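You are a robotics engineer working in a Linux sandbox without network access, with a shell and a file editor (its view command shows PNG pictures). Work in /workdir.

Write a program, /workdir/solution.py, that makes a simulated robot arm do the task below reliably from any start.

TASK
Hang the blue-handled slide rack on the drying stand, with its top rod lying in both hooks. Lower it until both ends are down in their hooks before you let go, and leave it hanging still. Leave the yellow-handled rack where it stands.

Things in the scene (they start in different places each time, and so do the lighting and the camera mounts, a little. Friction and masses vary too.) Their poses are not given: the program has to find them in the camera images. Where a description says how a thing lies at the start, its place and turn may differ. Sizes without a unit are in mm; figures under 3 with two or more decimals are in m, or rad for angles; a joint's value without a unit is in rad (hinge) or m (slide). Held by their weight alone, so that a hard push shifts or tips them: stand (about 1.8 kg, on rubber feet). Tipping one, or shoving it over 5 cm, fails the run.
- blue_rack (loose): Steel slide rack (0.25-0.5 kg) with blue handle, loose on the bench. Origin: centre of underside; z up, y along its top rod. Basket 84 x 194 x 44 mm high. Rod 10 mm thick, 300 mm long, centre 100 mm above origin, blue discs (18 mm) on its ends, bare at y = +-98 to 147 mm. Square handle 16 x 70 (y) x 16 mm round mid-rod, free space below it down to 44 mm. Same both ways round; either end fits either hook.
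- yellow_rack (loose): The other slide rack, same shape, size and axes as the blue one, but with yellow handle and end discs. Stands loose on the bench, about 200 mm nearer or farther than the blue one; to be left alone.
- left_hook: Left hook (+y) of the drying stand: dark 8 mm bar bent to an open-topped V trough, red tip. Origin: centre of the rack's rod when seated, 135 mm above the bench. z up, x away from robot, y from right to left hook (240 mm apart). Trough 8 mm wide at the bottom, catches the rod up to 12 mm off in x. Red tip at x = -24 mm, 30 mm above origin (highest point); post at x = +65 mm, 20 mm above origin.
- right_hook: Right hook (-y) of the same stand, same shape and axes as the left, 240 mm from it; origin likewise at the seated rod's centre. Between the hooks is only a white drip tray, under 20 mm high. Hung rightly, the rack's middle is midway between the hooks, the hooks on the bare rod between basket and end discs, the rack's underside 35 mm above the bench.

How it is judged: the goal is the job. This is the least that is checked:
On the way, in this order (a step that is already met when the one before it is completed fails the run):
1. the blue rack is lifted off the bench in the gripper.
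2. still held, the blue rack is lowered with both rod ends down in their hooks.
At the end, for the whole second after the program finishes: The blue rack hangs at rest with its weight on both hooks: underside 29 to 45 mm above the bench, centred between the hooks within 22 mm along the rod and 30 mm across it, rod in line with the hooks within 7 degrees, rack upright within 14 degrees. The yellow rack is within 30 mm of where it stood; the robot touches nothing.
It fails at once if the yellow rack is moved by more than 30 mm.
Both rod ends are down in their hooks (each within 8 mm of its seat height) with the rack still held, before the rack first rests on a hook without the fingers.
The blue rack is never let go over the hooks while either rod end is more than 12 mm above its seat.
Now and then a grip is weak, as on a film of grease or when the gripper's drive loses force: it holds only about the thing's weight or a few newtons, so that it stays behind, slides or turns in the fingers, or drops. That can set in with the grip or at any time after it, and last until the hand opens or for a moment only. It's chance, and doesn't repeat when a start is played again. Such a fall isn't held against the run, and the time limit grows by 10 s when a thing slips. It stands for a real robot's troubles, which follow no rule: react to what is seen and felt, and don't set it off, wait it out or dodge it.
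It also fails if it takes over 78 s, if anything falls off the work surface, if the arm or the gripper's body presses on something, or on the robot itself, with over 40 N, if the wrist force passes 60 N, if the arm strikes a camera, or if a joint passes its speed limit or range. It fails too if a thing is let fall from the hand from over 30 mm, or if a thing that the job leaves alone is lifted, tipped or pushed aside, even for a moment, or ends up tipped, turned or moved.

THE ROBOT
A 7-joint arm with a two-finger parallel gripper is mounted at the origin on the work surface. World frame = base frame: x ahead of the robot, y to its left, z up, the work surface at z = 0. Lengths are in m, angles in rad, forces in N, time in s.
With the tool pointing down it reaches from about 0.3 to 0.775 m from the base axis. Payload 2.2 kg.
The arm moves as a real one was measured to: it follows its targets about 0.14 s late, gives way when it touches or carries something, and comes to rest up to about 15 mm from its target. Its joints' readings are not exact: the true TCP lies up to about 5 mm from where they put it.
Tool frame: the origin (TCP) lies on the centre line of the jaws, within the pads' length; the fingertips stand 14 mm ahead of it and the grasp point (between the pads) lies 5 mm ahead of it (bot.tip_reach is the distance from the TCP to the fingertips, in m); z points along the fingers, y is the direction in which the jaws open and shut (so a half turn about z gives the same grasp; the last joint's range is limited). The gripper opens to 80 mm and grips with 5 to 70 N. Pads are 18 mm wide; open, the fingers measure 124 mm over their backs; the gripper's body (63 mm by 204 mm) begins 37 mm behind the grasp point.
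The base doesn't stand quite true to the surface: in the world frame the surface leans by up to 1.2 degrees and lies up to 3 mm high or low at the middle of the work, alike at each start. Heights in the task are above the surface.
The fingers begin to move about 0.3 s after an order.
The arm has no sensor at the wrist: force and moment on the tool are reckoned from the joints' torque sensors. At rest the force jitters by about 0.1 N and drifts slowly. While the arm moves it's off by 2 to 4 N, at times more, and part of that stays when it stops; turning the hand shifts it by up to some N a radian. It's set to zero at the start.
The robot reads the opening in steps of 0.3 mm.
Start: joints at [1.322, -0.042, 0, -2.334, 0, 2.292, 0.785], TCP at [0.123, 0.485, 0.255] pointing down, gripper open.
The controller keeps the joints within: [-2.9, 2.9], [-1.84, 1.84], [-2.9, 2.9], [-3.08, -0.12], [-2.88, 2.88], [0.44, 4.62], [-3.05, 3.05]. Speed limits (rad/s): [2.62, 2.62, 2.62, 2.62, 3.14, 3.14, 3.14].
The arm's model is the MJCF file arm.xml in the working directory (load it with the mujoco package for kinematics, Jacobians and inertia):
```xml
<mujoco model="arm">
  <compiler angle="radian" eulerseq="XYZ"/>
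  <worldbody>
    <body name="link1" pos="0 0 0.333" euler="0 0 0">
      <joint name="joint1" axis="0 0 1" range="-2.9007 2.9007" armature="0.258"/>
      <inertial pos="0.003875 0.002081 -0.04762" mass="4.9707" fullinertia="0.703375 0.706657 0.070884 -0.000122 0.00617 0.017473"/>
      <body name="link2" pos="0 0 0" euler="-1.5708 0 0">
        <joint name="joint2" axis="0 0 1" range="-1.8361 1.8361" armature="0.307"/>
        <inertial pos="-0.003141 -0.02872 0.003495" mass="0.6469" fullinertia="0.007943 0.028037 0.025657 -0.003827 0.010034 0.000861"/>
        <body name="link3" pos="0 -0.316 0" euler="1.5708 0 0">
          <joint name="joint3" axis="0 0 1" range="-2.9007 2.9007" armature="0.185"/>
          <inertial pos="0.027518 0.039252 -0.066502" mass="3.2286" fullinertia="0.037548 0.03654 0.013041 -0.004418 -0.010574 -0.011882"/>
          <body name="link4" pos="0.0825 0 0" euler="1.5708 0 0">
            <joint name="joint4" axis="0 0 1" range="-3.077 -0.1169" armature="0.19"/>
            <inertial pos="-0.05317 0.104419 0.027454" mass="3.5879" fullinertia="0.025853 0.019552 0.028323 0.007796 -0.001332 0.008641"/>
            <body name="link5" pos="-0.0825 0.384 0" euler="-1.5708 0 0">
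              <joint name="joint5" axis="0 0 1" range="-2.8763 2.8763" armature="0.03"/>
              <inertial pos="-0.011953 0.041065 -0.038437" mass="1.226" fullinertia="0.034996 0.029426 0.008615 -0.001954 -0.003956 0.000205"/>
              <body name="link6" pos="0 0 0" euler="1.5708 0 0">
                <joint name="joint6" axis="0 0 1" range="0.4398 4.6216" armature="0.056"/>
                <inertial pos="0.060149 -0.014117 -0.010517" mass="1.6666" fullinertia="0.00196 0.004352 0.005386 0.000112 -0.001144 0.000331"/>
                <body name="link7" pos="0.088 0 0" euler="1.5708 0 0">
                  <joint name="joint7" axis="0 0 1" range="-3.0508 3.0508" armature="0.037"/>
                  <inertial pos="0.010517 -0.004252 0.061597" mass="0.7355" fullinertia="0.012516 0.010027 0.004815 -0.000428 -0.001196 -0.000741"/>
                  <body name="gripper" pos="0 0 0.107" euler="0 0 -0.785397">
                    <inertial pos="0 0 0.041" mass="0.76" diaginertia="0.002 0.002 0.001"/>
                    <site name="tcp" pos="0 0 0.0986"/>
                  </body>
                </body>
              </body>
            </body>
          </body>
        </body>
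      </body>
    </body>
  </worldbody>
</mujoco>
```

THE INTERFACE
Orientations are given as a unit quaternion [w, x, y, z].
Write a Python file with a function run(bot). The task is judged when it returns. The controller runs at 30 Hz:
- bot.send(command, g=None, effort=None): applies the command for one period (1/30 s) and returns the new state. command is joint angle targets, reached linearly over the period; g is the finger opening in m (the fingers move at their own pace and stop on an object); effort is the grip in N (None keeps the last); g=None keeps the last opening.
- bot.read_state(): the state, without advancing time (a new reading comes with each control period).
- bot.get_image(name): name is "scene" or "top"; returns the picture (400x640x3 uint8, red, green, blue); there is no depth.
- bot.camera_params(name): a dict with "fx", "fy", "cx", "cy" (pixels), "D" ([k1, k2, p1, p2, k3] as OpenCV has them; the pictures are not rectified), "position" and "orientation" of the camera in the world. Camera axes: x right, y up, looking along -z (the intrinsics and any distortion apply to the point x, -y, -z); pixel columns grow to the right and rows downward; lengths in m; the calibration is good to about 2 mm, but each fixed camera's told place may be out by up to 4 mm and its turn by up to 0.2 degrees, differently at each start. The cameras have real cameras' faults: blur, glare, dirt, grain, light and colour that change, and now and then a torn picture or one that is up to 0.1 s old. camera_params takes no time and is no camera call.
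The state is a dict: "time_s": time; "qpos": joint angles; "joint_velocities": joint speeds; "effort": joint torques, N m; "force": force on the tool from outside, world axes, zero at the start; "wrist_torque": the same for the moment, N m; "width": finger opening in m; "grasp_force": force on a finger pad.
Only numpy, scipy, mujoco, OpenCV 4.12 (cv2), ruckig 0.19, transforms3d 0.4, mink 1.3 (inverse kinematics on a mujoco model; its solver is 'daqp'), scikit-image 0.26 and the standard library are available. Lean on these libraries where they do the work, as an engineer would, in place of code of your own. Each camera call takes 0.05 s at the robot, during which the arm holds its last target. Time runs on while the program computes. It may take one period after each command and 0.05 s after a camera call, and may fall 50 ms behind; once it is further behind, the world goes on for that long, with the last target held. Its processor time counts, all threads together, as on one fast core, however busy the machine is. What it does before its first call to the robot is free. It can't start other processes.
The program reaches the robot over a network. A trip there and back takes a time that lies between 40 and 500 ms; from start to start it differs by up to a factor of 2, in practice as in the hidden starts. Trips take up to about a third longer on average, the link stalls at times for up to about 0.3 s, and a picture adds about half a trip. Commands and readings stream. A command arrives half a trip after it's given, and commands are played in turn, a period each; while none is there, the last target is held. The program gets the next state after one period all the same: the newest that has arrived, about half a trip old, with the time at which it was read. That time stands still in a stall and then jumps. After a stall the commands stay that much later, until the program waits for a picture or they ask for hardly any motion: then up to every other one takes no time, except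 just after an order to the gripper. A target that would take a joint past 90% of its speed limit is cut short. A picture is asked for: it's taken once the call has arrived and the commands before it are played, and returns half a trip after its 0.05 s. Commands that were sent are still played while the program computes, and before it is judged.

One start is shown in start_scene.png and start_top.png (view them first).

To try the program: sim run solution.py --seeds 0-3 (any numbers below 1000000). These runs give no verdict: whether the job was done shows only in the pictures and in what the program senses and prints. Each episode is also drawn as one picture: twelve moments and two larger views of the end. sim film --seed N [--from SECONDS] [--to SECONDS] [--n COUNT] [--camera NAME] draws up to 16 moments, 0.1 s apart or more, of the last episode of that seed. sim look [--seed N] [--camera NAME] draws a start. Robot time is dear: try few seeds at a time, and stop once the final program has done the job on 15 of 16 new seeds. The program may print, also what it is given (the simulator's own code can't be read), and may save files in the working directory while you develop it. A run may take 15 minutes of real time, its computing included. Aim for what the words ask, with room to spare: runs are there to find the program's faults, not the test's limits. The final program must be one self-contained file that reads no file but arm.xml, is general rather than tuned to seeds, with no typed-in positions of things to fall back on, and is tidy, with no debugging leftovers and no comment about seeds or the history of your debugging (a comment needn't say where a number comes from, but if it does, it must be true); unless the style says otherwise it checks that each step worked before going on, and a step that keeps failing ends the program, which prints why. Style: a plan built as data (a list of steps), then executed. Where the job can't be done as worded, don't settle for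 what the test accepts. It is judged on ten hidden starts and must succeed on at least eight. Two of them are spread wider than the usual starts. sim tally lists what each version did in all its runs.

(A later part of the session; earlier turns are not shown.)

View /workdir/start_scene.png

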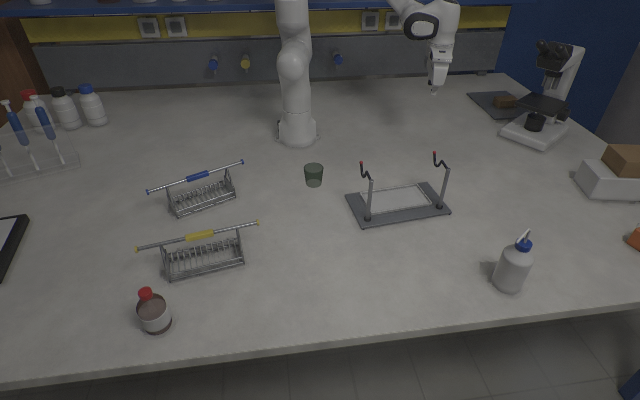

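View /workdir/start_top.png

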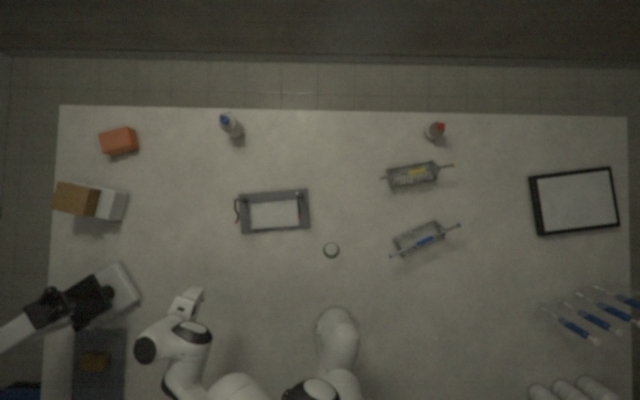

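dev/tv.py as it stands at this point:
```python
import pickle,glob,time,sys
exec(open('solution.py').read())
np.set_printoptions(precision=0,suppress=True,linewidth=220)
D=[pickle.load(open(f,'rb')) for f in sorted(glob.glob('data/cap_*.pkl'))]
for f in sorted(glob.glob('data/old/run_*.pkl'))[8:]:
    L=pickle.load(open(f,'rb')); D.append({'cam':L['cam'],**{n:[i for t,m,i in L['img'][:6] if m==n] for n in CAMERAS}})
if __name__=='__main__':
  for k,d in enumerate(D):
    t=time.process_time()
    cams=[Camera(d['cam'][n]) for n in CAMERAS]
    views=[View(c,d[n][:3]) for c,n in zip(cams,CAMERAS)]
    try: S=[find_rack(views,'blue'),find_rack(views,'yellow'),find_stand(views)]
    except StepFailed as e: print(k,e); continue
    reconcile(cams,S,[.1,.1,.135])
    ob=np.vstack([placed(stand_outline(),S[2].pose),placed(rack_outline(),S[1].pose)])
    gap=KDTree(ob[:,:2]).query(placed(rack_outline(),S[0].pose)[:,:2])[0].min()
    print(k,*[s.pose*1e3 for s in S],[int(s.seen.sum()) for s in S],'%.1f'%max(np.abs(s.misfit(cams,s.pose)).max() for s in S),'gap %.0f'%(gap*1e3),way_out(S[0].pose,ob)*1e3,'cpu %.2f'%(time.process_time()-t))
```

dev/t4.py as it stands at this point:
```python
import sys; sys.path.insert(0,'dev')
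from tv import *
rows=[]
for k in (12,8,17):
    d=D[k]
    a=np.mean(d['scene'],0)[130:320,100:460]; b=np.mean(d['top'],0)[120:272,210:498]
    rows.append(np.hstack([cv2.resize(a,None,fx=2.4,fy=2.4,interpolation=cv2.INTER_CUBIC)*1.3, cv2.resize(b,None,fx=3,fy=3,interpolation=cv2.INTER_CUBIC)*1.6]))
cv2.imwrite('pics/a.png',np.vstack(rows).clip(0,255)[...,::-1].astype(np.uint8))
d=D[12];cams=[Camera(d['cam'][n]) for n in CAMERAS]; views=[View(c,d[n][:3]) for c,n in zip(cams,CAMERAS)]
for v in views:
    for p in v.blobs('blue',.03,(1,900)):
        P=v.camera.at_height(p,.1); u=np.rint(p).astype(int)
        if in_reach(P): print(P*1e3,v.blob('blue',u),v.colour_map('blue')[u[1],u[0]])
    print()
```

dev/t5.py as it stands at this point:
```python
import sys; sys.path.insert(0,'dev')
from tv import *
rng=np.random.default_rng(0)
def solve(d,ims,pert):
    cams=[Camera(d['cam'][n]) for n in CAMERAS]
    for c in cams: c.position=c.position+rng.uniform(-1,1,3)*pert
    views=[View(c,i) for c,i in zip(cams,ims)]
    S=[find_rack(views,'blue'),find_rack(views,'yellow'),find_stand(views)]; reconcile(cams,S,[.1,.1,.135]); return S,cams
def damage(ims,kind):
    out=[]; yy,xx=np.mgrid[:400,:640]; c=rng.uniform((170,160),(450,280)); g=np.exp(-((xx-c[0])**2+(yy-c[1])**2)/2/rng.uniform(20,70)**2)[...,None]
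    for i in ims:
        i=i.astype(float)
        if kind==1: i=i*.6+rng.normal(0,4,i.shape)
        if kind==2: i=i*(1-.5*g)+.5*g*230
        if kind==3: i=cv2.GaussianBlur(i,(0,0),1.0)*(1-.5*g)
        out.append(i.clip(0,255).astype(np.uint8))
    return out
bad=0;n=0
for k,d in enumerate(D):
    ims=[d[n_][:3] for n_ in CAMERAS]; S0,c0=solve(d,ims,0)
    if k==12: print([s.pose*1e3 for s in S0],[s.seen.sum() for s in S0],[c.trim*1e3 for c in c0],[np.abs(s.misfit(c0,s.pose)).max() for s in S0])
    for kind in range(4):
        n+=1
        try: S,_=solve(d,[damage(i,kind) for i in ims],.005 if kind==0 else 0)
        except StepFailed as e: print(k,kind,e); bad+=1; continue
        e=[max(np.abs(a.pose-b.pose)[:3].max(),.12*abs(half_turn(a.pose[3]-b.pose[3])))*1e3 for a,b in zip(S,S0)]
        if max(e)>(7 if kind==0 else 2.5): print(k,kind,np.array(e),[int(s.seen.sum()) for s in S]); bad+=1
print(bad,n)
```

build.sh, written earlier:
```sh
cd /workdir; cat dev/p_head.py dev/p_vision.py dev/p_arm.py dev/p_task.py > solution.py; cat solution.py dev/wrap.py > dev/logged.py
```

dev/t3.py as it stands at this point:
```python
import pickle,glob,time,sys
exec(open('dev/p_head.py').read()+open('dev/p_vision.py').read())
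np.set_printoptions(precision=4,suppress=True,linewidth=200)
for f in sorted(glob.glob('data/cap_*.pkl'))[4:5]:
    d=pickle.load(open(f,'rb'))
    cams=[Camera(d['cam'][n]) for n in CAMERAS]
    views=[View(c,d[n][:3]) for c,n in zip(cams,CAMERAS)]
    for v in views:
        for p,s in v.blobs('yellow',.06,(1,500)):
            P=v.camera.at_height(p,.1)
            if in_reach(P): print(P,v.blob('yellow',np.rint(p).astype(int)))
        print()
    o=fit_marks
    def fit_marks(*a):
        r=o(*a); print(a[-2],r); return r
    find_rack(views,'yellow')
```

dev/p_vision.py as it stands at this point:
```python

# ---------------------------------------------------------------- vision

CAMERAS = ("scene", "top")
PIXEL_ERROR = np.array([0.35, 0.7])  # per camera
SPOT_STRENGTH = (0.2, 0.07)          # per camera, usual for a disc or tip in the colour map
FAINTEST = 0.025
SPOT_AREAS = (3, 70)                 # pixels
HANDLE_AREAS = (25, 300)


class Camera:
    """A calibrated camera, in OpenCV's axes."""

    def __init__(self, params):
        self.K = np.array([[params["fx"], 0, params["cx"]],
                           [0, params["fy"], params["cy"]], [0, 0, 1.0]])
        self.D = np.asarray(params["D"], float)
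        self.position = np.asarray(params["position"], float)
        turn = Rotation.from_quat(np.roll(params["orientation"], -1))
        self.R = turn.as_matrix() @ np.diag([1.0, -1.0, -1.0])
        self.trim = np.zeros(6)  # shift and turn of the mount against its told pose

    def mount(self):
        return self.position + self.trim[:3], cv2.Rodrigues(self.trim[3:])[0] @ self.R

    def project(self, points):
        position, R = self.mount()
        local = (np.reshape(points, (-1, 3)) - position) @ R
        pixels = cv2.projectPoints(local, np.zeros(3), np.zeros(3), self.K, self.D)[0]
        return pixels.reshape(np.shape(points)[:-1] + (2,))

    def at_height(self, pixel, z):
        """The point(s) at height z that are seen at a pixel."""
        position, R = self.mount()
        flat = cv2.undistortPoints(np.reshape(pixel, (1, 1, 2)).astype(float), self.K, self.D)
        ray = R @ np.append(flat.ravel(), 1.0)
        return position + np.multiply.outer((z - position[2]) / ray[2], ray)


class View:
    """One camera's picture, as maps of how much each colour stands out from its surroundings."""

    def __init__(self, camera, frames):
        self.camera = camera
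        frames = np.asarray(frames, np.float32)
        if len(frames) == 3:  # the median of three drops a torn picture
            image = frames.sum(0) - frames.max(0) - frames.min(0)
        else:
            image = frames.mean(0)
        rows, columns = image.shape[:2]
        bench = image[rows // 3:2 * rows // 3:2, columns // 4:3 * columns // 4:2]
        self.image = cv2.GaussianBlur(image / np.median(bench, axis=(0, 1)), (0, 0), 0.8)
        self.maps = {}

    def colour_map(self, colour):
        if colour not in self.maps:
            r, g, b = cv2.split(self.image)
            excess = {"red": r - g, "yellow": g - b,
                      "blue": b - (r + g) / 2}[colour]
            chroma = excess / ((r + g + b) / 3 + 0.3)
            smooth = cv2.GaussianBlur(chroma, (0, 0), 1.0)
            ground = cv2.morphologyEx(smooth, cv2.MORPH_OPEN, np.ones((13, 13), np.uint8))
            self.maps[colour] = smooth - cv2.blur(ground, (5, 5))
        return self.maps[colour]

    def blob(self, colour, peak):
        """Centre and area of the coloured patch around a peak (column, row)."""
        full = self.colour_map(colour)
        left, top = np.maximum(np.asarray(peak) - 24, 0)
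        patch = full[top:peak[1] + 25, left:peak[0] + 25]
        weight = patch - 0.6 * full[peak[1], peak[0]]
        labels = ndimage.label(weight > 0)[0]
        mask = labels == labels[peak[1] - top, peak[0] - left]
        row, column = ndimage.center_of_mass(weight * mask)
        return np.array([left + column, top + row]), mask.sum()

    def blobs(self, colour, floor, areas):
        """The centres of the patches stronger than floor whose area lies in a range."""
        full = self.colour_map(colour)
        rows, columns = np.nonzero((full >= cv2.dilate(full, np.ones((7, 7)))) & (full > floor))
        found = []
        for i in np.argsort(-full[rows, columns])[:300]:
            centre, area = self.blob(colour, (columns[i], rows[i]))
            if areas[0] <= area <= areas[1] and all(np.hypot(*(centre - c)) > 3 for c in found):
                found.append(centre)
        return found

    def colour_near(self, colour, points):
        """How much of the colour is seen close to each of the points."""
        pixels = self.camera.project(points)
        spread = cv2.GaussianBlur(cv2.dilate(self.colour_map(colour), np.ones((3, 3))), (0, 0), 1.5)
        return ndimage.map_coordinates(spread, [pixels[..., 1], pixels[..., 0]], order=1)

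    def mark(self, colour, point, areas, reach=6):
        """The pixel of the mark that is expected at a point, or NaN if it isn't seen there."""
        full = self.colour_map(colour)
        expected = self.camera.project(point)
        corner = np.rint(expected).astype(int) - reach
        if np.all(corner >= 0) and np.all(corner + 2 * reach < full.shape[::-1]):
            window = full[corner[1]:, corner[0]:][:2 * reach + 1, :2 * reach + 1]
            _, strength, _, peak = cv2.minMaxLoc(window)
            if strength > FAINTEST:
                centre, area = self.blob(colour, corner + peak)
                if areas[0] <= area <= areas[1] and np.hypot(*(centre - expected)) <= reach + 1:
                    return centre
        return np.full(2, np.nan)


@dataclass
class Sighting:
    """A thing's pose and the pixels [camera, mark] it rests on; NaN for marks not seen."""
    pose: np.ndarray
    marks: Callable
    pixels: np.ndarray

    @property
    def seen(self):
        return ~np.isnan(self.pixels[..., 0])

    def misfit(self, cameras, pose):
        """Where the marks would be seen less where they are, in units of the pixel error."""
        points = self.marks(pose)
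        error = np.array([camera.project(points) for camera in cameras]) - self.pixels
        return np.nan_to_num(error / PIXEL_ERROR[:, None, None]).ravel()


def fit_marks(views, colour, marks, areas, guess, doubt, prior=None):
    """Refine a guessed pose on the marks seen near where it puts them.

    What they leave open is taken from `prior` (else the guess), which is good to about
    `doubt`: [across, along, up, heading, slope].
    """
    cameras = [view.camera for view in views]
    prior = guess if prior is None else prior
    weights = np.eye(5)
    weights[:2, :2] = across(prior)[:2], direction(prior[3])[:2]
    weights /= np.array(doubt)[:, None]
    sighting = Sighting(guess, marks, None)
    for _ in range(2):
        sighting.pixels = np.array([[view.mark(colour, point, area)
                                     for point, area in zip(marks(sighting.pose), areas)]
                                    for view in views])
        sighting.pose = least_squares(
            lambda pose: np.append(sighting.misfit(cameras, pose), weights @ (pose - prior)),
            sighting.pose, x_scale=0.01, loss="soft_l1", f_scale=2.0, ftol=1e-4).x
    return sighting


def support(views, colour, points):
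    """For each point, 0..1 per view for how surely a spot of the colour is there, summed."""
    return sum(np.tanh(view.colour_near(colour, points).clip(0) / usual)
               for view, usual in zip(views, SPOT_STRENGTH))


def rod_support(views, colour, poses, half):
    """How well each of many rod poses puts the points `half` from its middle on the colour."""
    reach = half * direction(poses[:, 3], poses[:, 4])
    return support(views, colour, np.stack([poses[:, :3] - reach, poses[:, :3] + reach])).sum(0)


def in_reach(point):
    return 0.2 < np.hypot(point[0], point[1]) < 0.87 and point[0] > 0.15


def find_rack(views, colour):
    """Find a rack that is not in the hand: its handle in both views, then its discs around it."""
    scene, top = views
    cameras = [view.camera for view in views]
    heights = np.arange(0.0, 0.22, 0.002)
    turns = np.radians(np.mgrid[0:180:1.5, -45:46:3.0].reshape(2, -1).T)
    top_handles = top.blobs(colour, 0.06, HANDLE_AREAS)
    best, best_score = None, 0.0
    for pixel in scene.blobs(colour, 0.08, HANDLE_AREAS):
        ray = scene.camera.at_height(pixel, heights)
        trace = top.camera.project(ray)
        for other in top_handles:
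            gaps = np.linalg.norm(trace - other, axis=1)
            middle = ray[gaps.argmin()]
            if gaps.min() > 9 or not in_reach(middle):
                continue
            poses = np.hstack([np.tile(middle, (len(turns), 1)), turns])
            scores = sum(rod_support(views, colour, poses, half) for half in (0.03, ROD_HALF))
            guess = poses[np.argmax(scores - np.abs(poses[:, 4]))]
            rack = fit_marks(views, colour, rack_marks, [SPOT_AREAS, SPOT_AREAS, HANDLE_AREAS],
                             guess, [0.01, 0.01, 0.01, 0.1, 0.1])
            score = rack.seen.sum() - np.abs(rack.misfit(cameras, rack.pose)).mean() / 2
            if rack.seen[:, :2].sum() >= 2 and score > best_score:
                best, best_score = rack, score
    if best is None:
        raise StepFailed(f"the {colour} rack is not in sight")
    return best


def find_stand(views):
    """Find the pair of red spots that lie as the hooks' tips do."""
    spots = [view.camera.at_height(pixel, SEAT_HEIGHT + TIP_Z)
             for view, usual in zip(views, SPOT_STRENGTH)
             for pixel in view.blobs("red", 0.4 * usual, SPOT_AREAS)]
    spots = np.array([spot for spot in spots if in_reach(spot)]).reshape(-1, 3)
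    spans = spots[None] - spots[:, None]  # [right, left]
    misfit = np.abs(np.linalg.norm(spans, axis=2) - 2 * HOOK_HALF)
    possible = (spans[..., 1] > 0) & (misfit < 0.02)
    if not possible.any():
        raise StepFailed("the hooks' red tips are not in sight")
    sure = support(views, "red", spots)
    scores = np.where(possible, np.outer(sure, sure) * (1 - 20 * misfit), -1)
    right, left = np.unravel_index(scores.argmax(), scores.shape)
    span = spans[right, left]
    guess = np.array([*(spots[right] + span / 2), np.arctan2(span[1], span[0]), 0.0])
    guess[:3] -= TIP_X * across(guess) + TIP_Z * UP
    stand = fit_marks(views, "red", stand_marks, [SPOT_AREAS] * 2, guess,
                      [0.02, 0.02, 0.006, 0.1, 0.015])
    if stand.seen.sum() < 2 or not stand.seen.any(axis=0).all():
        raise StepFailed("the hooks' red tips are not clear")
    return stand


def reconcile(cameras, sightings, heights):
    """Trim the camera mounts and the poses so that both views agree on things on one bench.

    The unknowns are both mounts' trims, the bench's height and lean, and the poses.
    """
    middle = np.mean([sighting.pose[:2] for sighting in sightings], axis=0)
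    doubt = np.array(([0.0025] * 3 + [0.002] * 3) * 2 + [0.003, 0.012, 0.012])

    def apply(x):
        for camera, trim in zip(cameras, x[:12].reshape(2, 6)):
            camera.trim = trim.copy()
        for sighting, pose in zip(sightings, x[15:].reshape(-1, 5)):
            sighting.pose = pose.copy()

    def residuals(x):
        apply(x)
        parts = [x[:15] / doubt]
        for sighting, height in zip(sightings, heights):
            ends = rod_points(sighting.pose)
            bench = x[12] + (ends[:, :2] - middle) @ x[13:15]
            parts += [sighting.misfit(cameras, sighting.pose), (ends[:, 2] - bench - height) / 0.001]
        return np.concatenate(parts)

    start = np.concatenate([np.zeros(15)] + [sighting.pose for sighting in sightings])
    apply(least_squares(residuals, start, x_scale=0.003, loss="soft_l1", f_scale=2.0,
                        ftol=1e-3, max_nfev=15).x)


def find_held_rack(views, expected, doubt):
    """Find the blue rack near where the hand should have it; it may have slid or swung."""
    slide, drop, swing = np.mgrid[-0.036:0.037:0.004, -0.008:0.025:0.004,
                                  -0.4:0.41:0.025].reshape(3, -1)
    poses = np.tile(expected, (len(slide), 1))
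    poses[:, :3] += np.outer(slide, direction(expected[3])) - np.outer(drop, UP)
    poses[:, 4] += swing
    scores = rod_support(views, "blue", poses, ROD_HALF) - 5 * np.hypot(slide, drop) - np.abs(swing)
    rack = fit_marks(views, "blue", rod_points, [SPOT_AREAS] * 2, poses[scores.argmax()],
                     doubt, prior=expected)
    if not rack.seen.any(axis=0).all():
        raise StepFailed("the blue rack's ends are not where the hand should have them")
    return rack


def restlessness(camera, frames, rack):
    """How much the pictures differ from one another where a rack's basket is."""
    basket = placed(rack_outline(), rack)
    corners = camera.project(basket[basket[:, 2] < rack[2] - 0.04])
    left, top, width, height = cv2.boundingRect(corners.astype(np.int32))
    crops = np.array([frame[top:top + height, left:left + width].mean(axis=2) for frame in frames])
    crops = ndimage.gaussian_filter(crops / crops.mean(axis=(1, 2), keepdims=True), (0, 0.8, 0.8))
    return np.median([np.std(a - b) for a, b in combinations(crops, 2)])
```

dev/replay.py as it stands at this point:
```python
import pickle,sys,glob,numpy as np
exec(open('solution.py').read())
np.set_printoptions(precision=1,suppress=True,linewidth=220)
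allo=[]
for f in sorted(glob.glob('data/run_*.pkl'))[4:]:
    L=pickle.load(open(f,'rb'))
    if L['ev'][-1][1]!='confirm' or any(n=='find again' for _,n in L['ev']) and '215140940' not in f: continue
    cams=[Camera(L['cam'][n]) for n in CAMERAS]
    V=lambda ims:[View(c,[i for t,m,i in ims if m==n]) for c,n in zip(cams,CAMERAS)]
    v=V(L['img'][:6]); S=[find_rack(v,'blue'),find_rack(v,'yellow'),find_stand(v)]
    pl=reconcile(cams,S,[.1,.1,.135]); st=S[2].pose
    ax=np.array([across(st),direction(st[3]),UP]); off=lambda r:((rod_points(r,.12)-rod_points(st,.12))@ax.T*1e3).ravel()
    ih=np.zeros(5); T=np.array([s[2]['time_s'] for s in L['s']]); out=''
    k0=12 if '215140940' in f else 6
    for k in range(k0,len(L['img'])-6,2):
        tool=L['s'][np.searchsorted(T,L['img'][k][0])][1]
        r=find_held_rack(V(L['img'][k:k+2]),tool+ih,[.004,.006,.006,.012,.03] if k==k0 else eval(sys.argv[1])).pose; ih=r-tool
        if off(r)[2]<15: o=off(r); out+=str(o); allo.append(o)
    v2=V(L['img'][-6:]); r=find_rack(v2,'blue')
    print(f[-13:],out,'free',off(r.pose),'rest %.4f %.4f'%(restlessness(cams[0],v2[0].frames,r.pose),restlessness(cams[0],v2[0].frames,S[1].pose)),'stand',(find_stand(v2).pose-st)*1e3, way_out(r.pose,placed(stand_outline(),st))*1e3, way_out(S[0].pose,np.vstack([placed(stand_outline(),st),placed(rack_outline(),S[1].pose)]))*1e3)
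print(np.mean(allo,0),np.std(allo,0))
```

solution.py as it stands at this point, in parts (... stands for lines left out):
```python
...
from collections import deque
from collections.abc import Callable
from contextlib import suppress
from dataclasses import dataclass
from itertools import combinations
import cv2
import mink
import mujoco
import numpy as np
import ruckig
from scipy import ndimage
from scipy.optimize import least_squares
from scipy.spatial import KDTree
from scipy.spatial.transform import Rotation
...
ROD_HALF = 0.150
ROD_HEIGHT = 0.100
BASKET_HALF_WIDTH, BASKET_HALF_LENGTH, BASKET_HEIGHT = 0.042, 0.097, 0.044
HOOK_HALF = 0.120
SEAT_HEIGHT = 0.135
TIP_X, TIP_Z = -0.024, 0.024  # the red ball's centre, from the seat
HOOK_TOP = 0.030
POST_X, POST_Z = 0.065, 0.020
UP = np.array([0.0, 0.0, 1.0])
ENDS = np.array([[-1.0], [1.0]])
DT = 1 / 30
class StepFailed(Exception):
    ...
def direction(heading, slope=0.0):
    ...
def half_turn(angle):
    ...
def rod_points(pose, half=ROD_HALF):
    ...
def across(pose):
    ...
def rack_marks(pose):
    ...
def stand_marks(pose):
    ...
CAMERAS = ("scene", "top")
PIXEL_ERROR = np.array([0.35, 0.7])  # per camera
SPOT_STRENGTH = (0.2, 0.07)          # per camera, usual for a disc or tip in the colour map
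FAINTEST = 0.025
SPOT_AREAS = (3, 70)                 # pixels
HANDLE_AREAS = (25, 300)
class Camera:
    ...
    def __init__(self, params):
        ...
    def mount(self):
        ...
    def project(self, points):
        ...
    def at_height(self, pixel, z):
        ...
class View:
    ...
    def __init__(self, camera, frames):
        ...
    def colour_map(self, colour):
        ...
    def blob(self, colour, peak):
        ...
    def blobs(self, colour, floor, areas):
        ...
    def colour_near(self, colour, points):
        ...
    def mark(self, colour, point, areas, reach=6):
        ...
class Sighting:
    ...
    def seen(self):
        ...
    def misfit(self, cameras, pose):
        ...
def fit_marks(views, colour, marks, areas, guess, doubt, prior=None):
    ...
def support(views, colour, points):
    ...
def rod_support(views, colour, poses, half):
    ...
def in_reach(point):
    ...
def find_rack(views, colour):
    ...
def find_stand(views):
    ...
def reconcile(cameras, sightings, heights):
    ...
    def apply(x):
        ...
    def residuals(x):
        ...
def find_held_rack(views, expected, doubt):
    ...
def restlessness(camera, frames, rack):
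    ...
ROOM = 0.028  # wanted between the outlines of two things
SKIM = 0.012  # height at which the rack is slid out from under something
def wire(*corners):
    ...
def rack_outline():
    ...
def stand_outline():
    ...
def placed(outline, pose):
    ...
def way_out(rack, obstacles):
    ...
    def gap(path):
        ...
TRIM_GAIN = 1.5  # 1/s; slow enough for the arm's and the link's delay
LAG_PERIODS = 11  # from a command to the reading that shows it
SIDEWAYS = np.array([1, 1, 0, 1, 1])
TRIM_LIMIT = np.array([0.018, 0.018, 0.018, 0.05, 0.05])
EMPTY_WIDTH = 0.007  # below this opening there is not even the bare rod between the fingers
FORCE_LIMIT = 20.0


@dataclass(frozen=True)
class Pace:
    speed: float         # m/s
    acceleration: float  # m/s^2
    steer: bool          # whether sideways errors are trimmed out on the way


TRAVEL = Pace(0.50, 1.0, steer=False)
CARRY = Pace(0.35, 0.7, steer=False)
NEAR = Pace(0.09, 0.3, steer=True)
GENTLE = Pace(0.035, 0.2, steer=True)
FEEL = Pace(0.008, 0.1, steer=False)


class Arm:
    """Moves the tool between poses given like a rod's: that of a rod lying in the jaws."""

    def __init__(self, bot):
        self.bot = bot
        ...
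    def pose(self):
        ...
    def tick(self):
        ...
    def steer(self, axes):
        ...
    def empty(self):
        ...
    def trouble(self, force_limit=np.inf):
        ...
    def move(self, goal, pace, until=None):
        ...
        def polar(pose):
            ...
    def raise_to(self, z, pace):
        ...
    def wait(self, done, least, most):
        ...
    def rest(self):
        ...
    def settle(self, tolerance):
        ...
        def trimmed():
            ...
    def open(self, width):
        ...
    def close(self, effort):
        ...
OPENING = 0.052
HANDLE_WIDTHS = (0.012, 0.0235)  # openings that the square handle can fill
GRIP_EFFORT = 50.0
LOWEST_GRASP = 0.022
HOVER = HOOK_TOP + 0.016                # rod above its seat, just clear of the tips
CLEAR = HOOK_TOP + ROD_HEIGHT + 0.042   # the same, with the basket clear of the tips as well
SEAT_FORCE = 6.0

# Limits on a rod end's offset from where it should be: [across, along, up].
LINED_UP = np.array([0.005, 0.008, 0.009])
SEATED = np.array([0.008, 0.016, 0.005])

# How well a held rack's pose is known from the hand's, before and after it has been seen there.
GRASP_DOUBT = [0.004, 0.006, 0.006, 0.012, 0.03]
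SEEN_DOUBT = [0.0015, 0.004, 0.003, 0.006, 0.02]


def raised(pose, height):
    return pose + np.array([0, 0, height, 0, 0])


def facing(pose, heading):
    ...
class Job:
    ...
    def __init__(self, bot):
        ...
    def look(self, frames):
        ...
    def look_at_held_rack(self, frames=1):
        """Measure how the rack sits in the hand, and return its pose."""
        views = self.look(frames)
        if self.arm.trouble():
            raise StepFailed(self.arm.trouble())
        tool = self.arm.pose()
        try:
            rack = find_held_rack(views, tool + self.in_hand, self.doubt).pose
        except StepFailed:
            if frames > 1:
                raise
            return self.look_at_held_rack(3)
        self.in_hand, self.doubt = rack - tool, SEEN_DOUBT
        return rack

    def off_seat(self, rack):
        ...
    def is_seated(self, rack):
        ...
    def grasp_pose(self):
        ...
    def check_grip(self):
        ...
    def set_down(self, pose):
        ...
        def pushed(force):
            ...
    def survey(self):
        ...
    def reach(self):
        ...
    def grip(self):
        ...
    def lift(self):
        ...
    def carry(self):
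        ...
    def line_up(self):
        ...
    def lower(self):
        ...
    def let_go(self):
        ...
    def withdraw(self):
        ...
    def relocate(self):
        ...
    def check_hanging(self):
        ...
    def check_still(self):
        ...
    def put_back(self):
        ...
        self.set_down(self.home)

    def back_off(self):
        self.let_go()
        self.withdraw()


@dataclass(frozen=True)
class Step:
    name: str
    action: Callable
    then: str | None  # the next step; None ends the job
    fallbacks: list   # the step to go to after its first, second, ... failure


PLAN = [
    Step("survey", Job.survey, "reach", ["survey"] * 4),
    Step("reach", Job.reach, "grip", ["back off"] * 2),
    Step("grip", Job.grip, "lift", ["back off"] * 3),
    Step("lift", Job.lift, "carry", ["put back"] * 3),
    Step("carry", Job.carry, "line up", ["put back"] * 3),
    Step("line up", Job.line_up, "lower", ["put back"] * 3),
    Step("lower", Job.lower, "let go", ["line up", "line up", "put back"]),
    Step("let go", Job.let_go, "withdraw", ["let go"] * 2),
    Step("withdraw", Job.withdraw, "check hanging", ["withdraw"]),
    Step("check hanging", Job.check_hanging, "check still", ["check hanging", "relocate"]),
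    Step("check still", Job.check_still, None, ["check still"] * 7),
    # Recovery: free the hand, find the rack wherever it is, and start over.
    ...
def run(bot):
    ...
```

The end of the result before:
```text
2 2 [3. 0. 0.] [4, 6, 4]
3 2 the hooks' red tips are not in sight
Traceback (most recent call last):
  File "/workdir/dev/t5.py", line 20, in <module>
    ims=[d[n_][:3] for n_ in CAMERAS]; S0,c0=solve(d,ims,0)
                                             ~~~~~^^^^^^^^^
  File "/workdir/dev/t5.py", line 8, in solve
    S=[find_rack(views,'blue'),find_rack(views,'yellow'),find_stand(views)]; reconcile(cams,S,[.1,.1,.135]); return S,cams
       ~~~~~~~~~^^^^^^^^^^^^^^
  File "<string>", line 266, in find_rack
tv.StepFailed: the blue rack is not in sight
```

```bash
cd /workdir; cat > dev/t4.py <<'E'
import sys; sys.path.insert(0,'dev')
import tv
from tv import *
np.set_printoptions(precision=3)
d=D[12];cams=[Camera(d['cam'][n]) for n in CAMERAS]; views=[View(c,d[n][:3]) for c,n in zip(cams,CAMERAS)]
o=tv.fit_marks
def fm(*a):
    r=o(*a); print(a[4],r.pose,r.pixels.ravel(),r.misfit(cams,r.pose)); return r
tv.fit_marks=fm
for c in ('yellow','blue'):
    try: find_rack(views,c)
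    except StepFailed as e: print(e)
find_stand(views)
for i in range(3):
    v=[View(c,d[n][i:i+1]) for c,n in zip(cams,CAMERAS)]; print(v[0].blob('blue',(202,228)),v[1].blob('blue',(416,191)))
E
python dev/t4.py
```

```text
[ 0.39  -0.309  0.11   1.388  0.   ] [ 0.391 -0.309  0.11   1.402  0.005] [160.016 185.869 256.626 186.692 209.135 186.216 454.693 246.777 379.446 232.694 417.351 240.025] [ 1.133  0.166  2.703  0.002 -0.562  0.268  5.143  0.253  2.451  0.255  3.238 -0.188]
[ 0.58  -0.318  0.1    0.209  0.681] [ 0.579 -0.317  0.1    0.209  0.681] [    nan     nan     nan     nan 201.03  228.731     nan     nan     nan     nan 416.248 191.465] [ 0.     0.     0.     0.     0.67   0.107  0.     0.     0.     0.     5.558 -0.002]
the blue rack is not in sight
[0.448 0.377 0.135 1.592 0.   ] [0.47  0.366 0.149 1.584 0.004] [390.402 164.89  463.682 158.323 270.846 223.005 206.137 222.111] [ 0.571 -0.012  1.139  0.162  3.294  0.479  2.937  1.934]
(array([201.852, 227.816]), np.int64(115)) (array([416.252, 191.466]), np.int64(75))
(array([201.875, 227.824]), np.int64(114)) (array([416.25 , 191.478]), np.int64(75))
(array([201.792, 227.904]), np.int64(115)) (array([416.236, 191.472]), np.int64(75))
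```

```bash
cd /workdir; cat > dev/t4.py <<'E'
import sys; sys.path.insert(0,'dev')
from tv import *
d=D[12];cams=[Camera(d['cam'][n]) for n in CAMERAS]; views=[View(c,d[n][:3]) for c,n in zip(cams,CAMERAS)]
a=d['scene'][0][180:275,155:250]; m=views[0].colour_map('blue')[180:275,155:250]
cv2.imwrite('pics/a.png',cv2.resize(np.hstack([a[...,::-1]*1.3,np.dstack([m]*3)*900]).clip(0,255).astype(np.uint8),None,fx=7,fy=7,interpolation=cv2.INTER_NEAREST))
E
python dev/t4.py
```

View /workdir/pics/a.png

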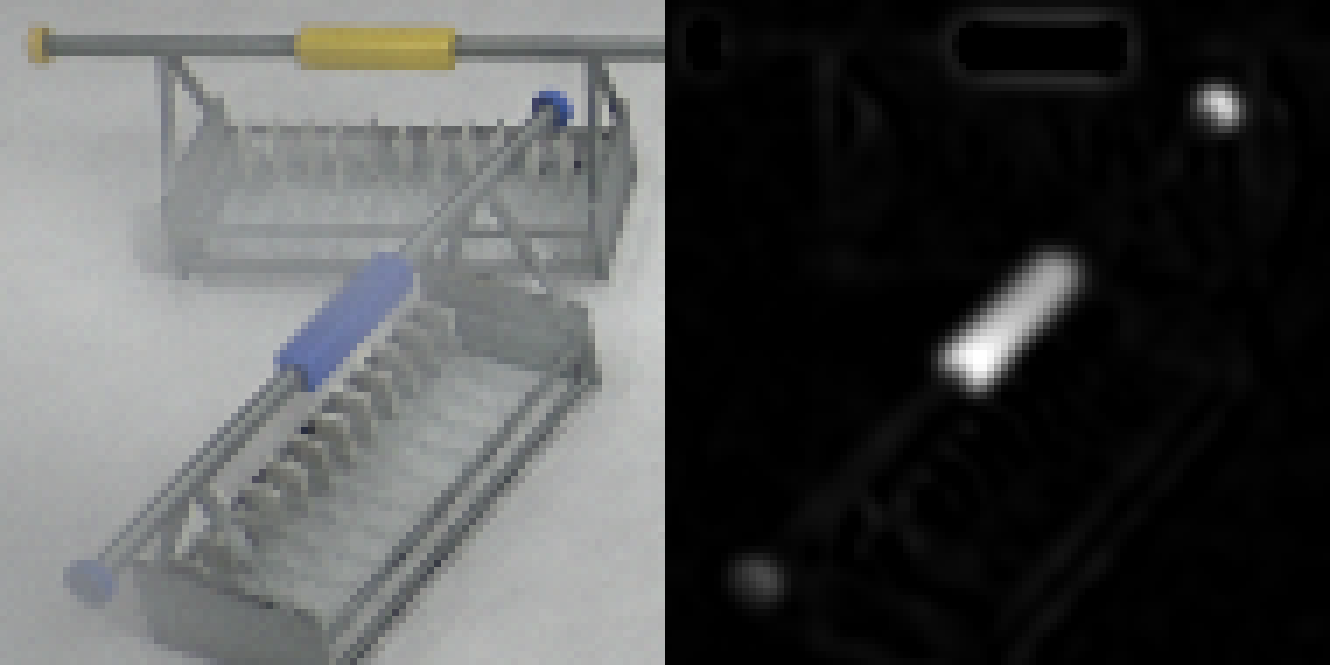

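```bash
cd /workdir; python - <<'E'
s=open('dev/p_vision.py').read()
s=s.replace('''SPOT_AREAS = (3, 70)                 # pixels
HANDLE_AREAS = (25, 300)
''','''

@dataclass(frozen=True)
class MarkKind:
    """How a kind of coloured mark is measured."""
    areas: tuple      # least and most pixels
    level: float      # its edge is where the colour has fallen to this share of the peak
    vagueness: float  # factor on the pixel error of its centre


SPOT = MarkKind((3, 70), 0.6, 1.0)
HANDLE = MarkKind((30, 350), 0.4, 2.0)
''')
s=s.replace("def blob(self, colour, peak):","def blob(self, colour, kind, peak):")
s=s.replace('''"""Centre and area of the coloured patch around a peak (column, row)."""''','''"""The centre of the patch around a peak (column, row); NaN if its size doesn't fit."""''')
s=s.replace('''        weight = patch - 0.6 * full[peak[1], peak[0]]
''','''        weight = np.minimum(patch / full[peak[1], peak[0]] - kind.level, 0.25)  # glare is uneven
''')
s=s.replace('''        row, column = ndimage.center_of_mass(weight * mask)
        return np.array([left + column, top + row]), mask.sum()''','''        if not kind.areas[0] <= mask.sum() <= kind.areas[1]:
            return np.full(2, np.nan)
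        row, column = ndimage.center_of_mass(weight * mask)
        return np.array([left + column, top + row])''')
s=s.replace("def blobs(self, colour, floor, areas):","def blobs(self, colour, kind, floor):").replace("The centres of the patches stronger than floor whose area lies in a range.","The centres of all marks of a kind that are stronger than floor.")
s=s.replace('''            centre, area = self.blob(colour, (columns[i], rows[i]))
            if areas[0] <= area <= areas[1] and all(''','''            centre = self.blob(colour, kind, (columns[i], rows[i]))
            if np.isfinite(centre[0]) and all(''')
s=s.replace("def mark(self, colour, point, areas, reach=6)","def mark(self, colour, kind, point, reach=6)")
s=s.replace('''                centre, area = self.blob(colour, corner + peak)
                if areas[0] <= area <= areas[1] and np.hypot''','''                centre = self.blob(colour, kind, corner + peak)
                if np.hypot''')
s=s.replace("    marks: Callable\n    pixels: np.ndarray","    marks: Callable  # from a pose to the marks' places\n    kinds: list\n    pixels: np.ndarray = None")
s=s.replace('''        return np.nan_to_num(error / PIXEL_ERROR[:, None, None]).ravel()''','''        usual = np.outer(PIXEL_ERROR, [kind.vagueness for kind in self.kinds])
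        return np.nan_to_num(error / usual[..., None]).ravel()''')
s=s.replace("marks, areas, guess","marks, kinds, guess").replace("Sighting(guess, marks, None)","Sighting(guess, marks, kinds)").replace("view.mark(colour, point, area)","view.mark(colour, kind, point)").replace("for point, area in zip(marks(sighting.pose), areas)","for kind, point in zip(kinds, marks(sighting.pose))")
s=s.replace("colour, 0.06, HANDLE_AREAS","colour, HANDLE, 0.06").replace("colour, 0.08, HANDLE_AREAS","colour, HANDLE, 0.08").replace('"red", 0.4 * usual, SPOT_AREAS','"red", SPOT, 0.3 * usual').replace("SPOT_AREAS","SPOT").replace("HANDLE_AREAS","HANDLE")
s=s.replace('''    turns = np.radians(np.mgrid[0:180:1.5, -45:46:3.0].reshape(2, -1).T)
''','''    slide, heading, slope = np.mgrid[-0.012:0.013:0.006, 0:np.pi:0.03, -0.78:0.8:0.06].reshape(3, -1)
    around = np.column_stack([slide[:, None] * direction(heading, slope), heading, slope])
''').replace("poses = np.hstack([np.tile(middle, (len(turns), 1)), turns])","poses = around + [*middle, 0, 0]")
s=s.replace('''            guess = poses[np.argmax(scores - np.abs(poses[:, 4]))]''','''            guess = poses[np.argmax(scores - np.abs(slope))]''')
open('dev/p_vision.py','w').write(s)
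E
sh dev/build.sh; python dev/t5.py; python dev/tv.py | awk '{print $NF}' | sort | tail -3
```

```text
10 1 [98.  3.  2.] [6, 6, 4]
[array([ 575., -304.,  102., 2618.,    1.]), array([ 387., -308.,  101., 1399.,    8.]), array([ 469.,  372.,  141., 1575.,    8.])] [np.int64(6), np.int64(6), np.int64(4)] [array([ 2.,  2., -2.,  1., -2., -2.]), array([-2., -2.,  0., -2.,  2.,  0.])] [np.float64(2.2313787796138382), np.float64(1.2067117674035088), np.float64(0.467555735025087)]
13 1 [1. 2. 6.] [6, 5, 4]
16 1 [3. 2. 1.] [6, 6, 4]
17 1 [20. 11.  5.] [6, 6, 4]
17 3 [16. 11.  8.] [5, 6, 4]
18 1 [1. 3. 3.] [6, 6, 3]
23 2 the blue rack is not in sight
29 1 [1. 2. 4.] [6, 6, 4]
34 1 [4. 1. 1.] [5, 6, 4]
34 2 the blue rack is not in sight
38 1 [94.  2.  2.] [6, 6, 4]
11 156
0.31
0.34
0.50
```

```bash
cd /workdir; python - <<'E'
s=open('dev/p_vision.py').read()
s=s.replace('''            self.maps[colour] = smooth - cv2.blur(ground, (5, 5))
''','''            contrast = smooth - cv2.blur(ground, (5, 5))
            grain = np.percentile(contrast[self.bench], 85)
            self.maps[colour] = contrast - grain
''').replace('''        bench = image[rows // 3:2 * rows // 3:2, columns // 4:3 * columns // 4:2]
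        self.image = cv2.GaussianBlur(image / np.median(bench, axis=(0, 1)), (0, 0), 0.8)''','''        self.bench = np.s_[rows // 3:2 * rows // 3:2, columns // 4:3 * columns // 4:2]
        self.image = cv2.GaussianBlur(image / np.median(image[self.bench], axis=(0, 1)), (0, 0), 0.8)''').replace("FAINTEST = 0.025","FAINTEST = 0.018")
s=s.replace('''            score = rack.seen.sum() - np.abs(rack.misfit(cameras, rack.pose)).mean() / 2
''','''            score = scores.max() + rack.seen.sum() / 2 - np.abs(rack.misfit(cameras, rack.pose)).mean()
''').replace("colour, HANDLE, 0.06","colour, HANDLE, 0.05").replace("colour, HANDLE, 0.08","colour, HANDLE, 0.06").replace("SPOT_STRENGTH = (0.2, 0.07) ","SPOT_STRENGTH = (0.2, 0.06) ")
open('dev/p_vision.py','w').write(s)
E
sh dev/build.sh; python dev/t5.py; python dev/tv.py | awk '{print $NF}' | sort | tail -3; sed -i "s#sorted(glob.glob('data/run_\*.pkl'))#sorted(glob.glob('data/old/run_*.pkl'))#" dev/replay.py; sed -i 's/,.rest %.4f.*$/)/; s/v2=V(L\[.img.\]\[-6:\]); r=find_rack(v2,.blue.)/&/' dev/replay.py; python dev/replay.py "SEEN_DOUBT"
```

```text
3 2 the hooks' red tips are not in sight
[array([ 575., -304.,  102., 2618.,    1.]), array([ 387., -308.,  101., 1399.,    8.]), array([ 469.,  372.,  141., 1575.,    8.])] [np.int64(6), np.int64(6), np.int64(4)] [array([ 2.,  2., -2.,  1., -3., -2.]), array([-2., -2.,  0., -2.,  2.,  0.])] [np.float64(2.2924388763379966), np.float64(1.2316842912718229), np.float64(0.4735239274349722)]
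13 1 [1. 2. 6.] [6, 5, 4]
16 1 [3. 2. 1.] [5, 5, 4]
17 1 [23.  9.  7.] [6, 6, 4]
17 3 [16. 11.  9.] [5, 6, 4]
18 1 [3. 4. 6.] [6, 6, 4]
23 1 [2. 3. 2.] [6, 6, 4]
29 1 [2. 2. 4.] [5, 6, 4]
8 156
0.32
0.36
0.51
214923101.pkl [-0.1 -0.2 -0.1  0.4 -0.2  0.5] free [-0.6 -0.2 -0.1  0.1 -0.2  0.4]
214924034.pkl [-0.6 -1.8  0.8 -1.  -1.8  1.5] free [-1.9 -2.4  1.5  0.3 -2.5  3.1]
214924162.pkl [ 1.2  0.4 -0.2  2.4  0.3  2.6] free [-0.8  1.2 -1.4  0.4  1.1  2.1]
214924622.pkl [-0.2 -0.1  0.6 -0.2 -0.1  0.4] free [-1.3 -0.2  0.4 -0.3 -0.2  1. ]
215040811.pkl [-2.2 -0.5  0.5  1.2 -0.5  1.3] free [-3.6  0.1 -0.4 -0.1  0.1  0.4]
215041930.pkl [-1.9 -1.4  0.1 -1.  -1.4  0.3] free [-14.9   0.6  -9.4  -3.3   0.2  -1.3]
215042020.pkl [-2.1  0.3 -2.  -0.8  0.3 -0.4] free [-2.3 -0.1 -1.7 -0.9 -0.1  0.6]
215043247.pkl [-0.3 -1.1 -0.2  0.2 -1.1  0.7] free [-2.  -1.3 -1.3  0.4 -1.3  0.7]
215065213.pkl [-0.3  0.5  1.   0.8  0.4  1.6] free [-1.7  0.8 -0.3  0.7  0.8  0.5]
215065390.pkl [-1.  -1.1 -0.3 -0.6 -1.1 -0.9] free [-1.4 -1.  -0.4 -2.  -1.  -1.3]
215066296.pkl [ 0.1 -0.7  1.2 -0.3 -0.7 -0.4] free [-1.5 -0.7  0.4 -0.8 -0.7 -1. ]
215066540.pkl [ 1.6 -2.6  3.6  0.  -2.6  1.7] free [-0.2 -2.7  1.9 -1.  -2.7  0.2]
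215140940.pkl [-1.1  1.3 -1.6 -1.1  1.3 -1. ][-2.4 -1.  -0.5 -2.  -1.   0.3] free [-1.  -1.   0.9 -1.3 -1.   0.6]
[-0.7 -0.6  0.2 -0.1 -0.6  0.6] [1.2 1.  1.3 1.1 1.  1. ]
```

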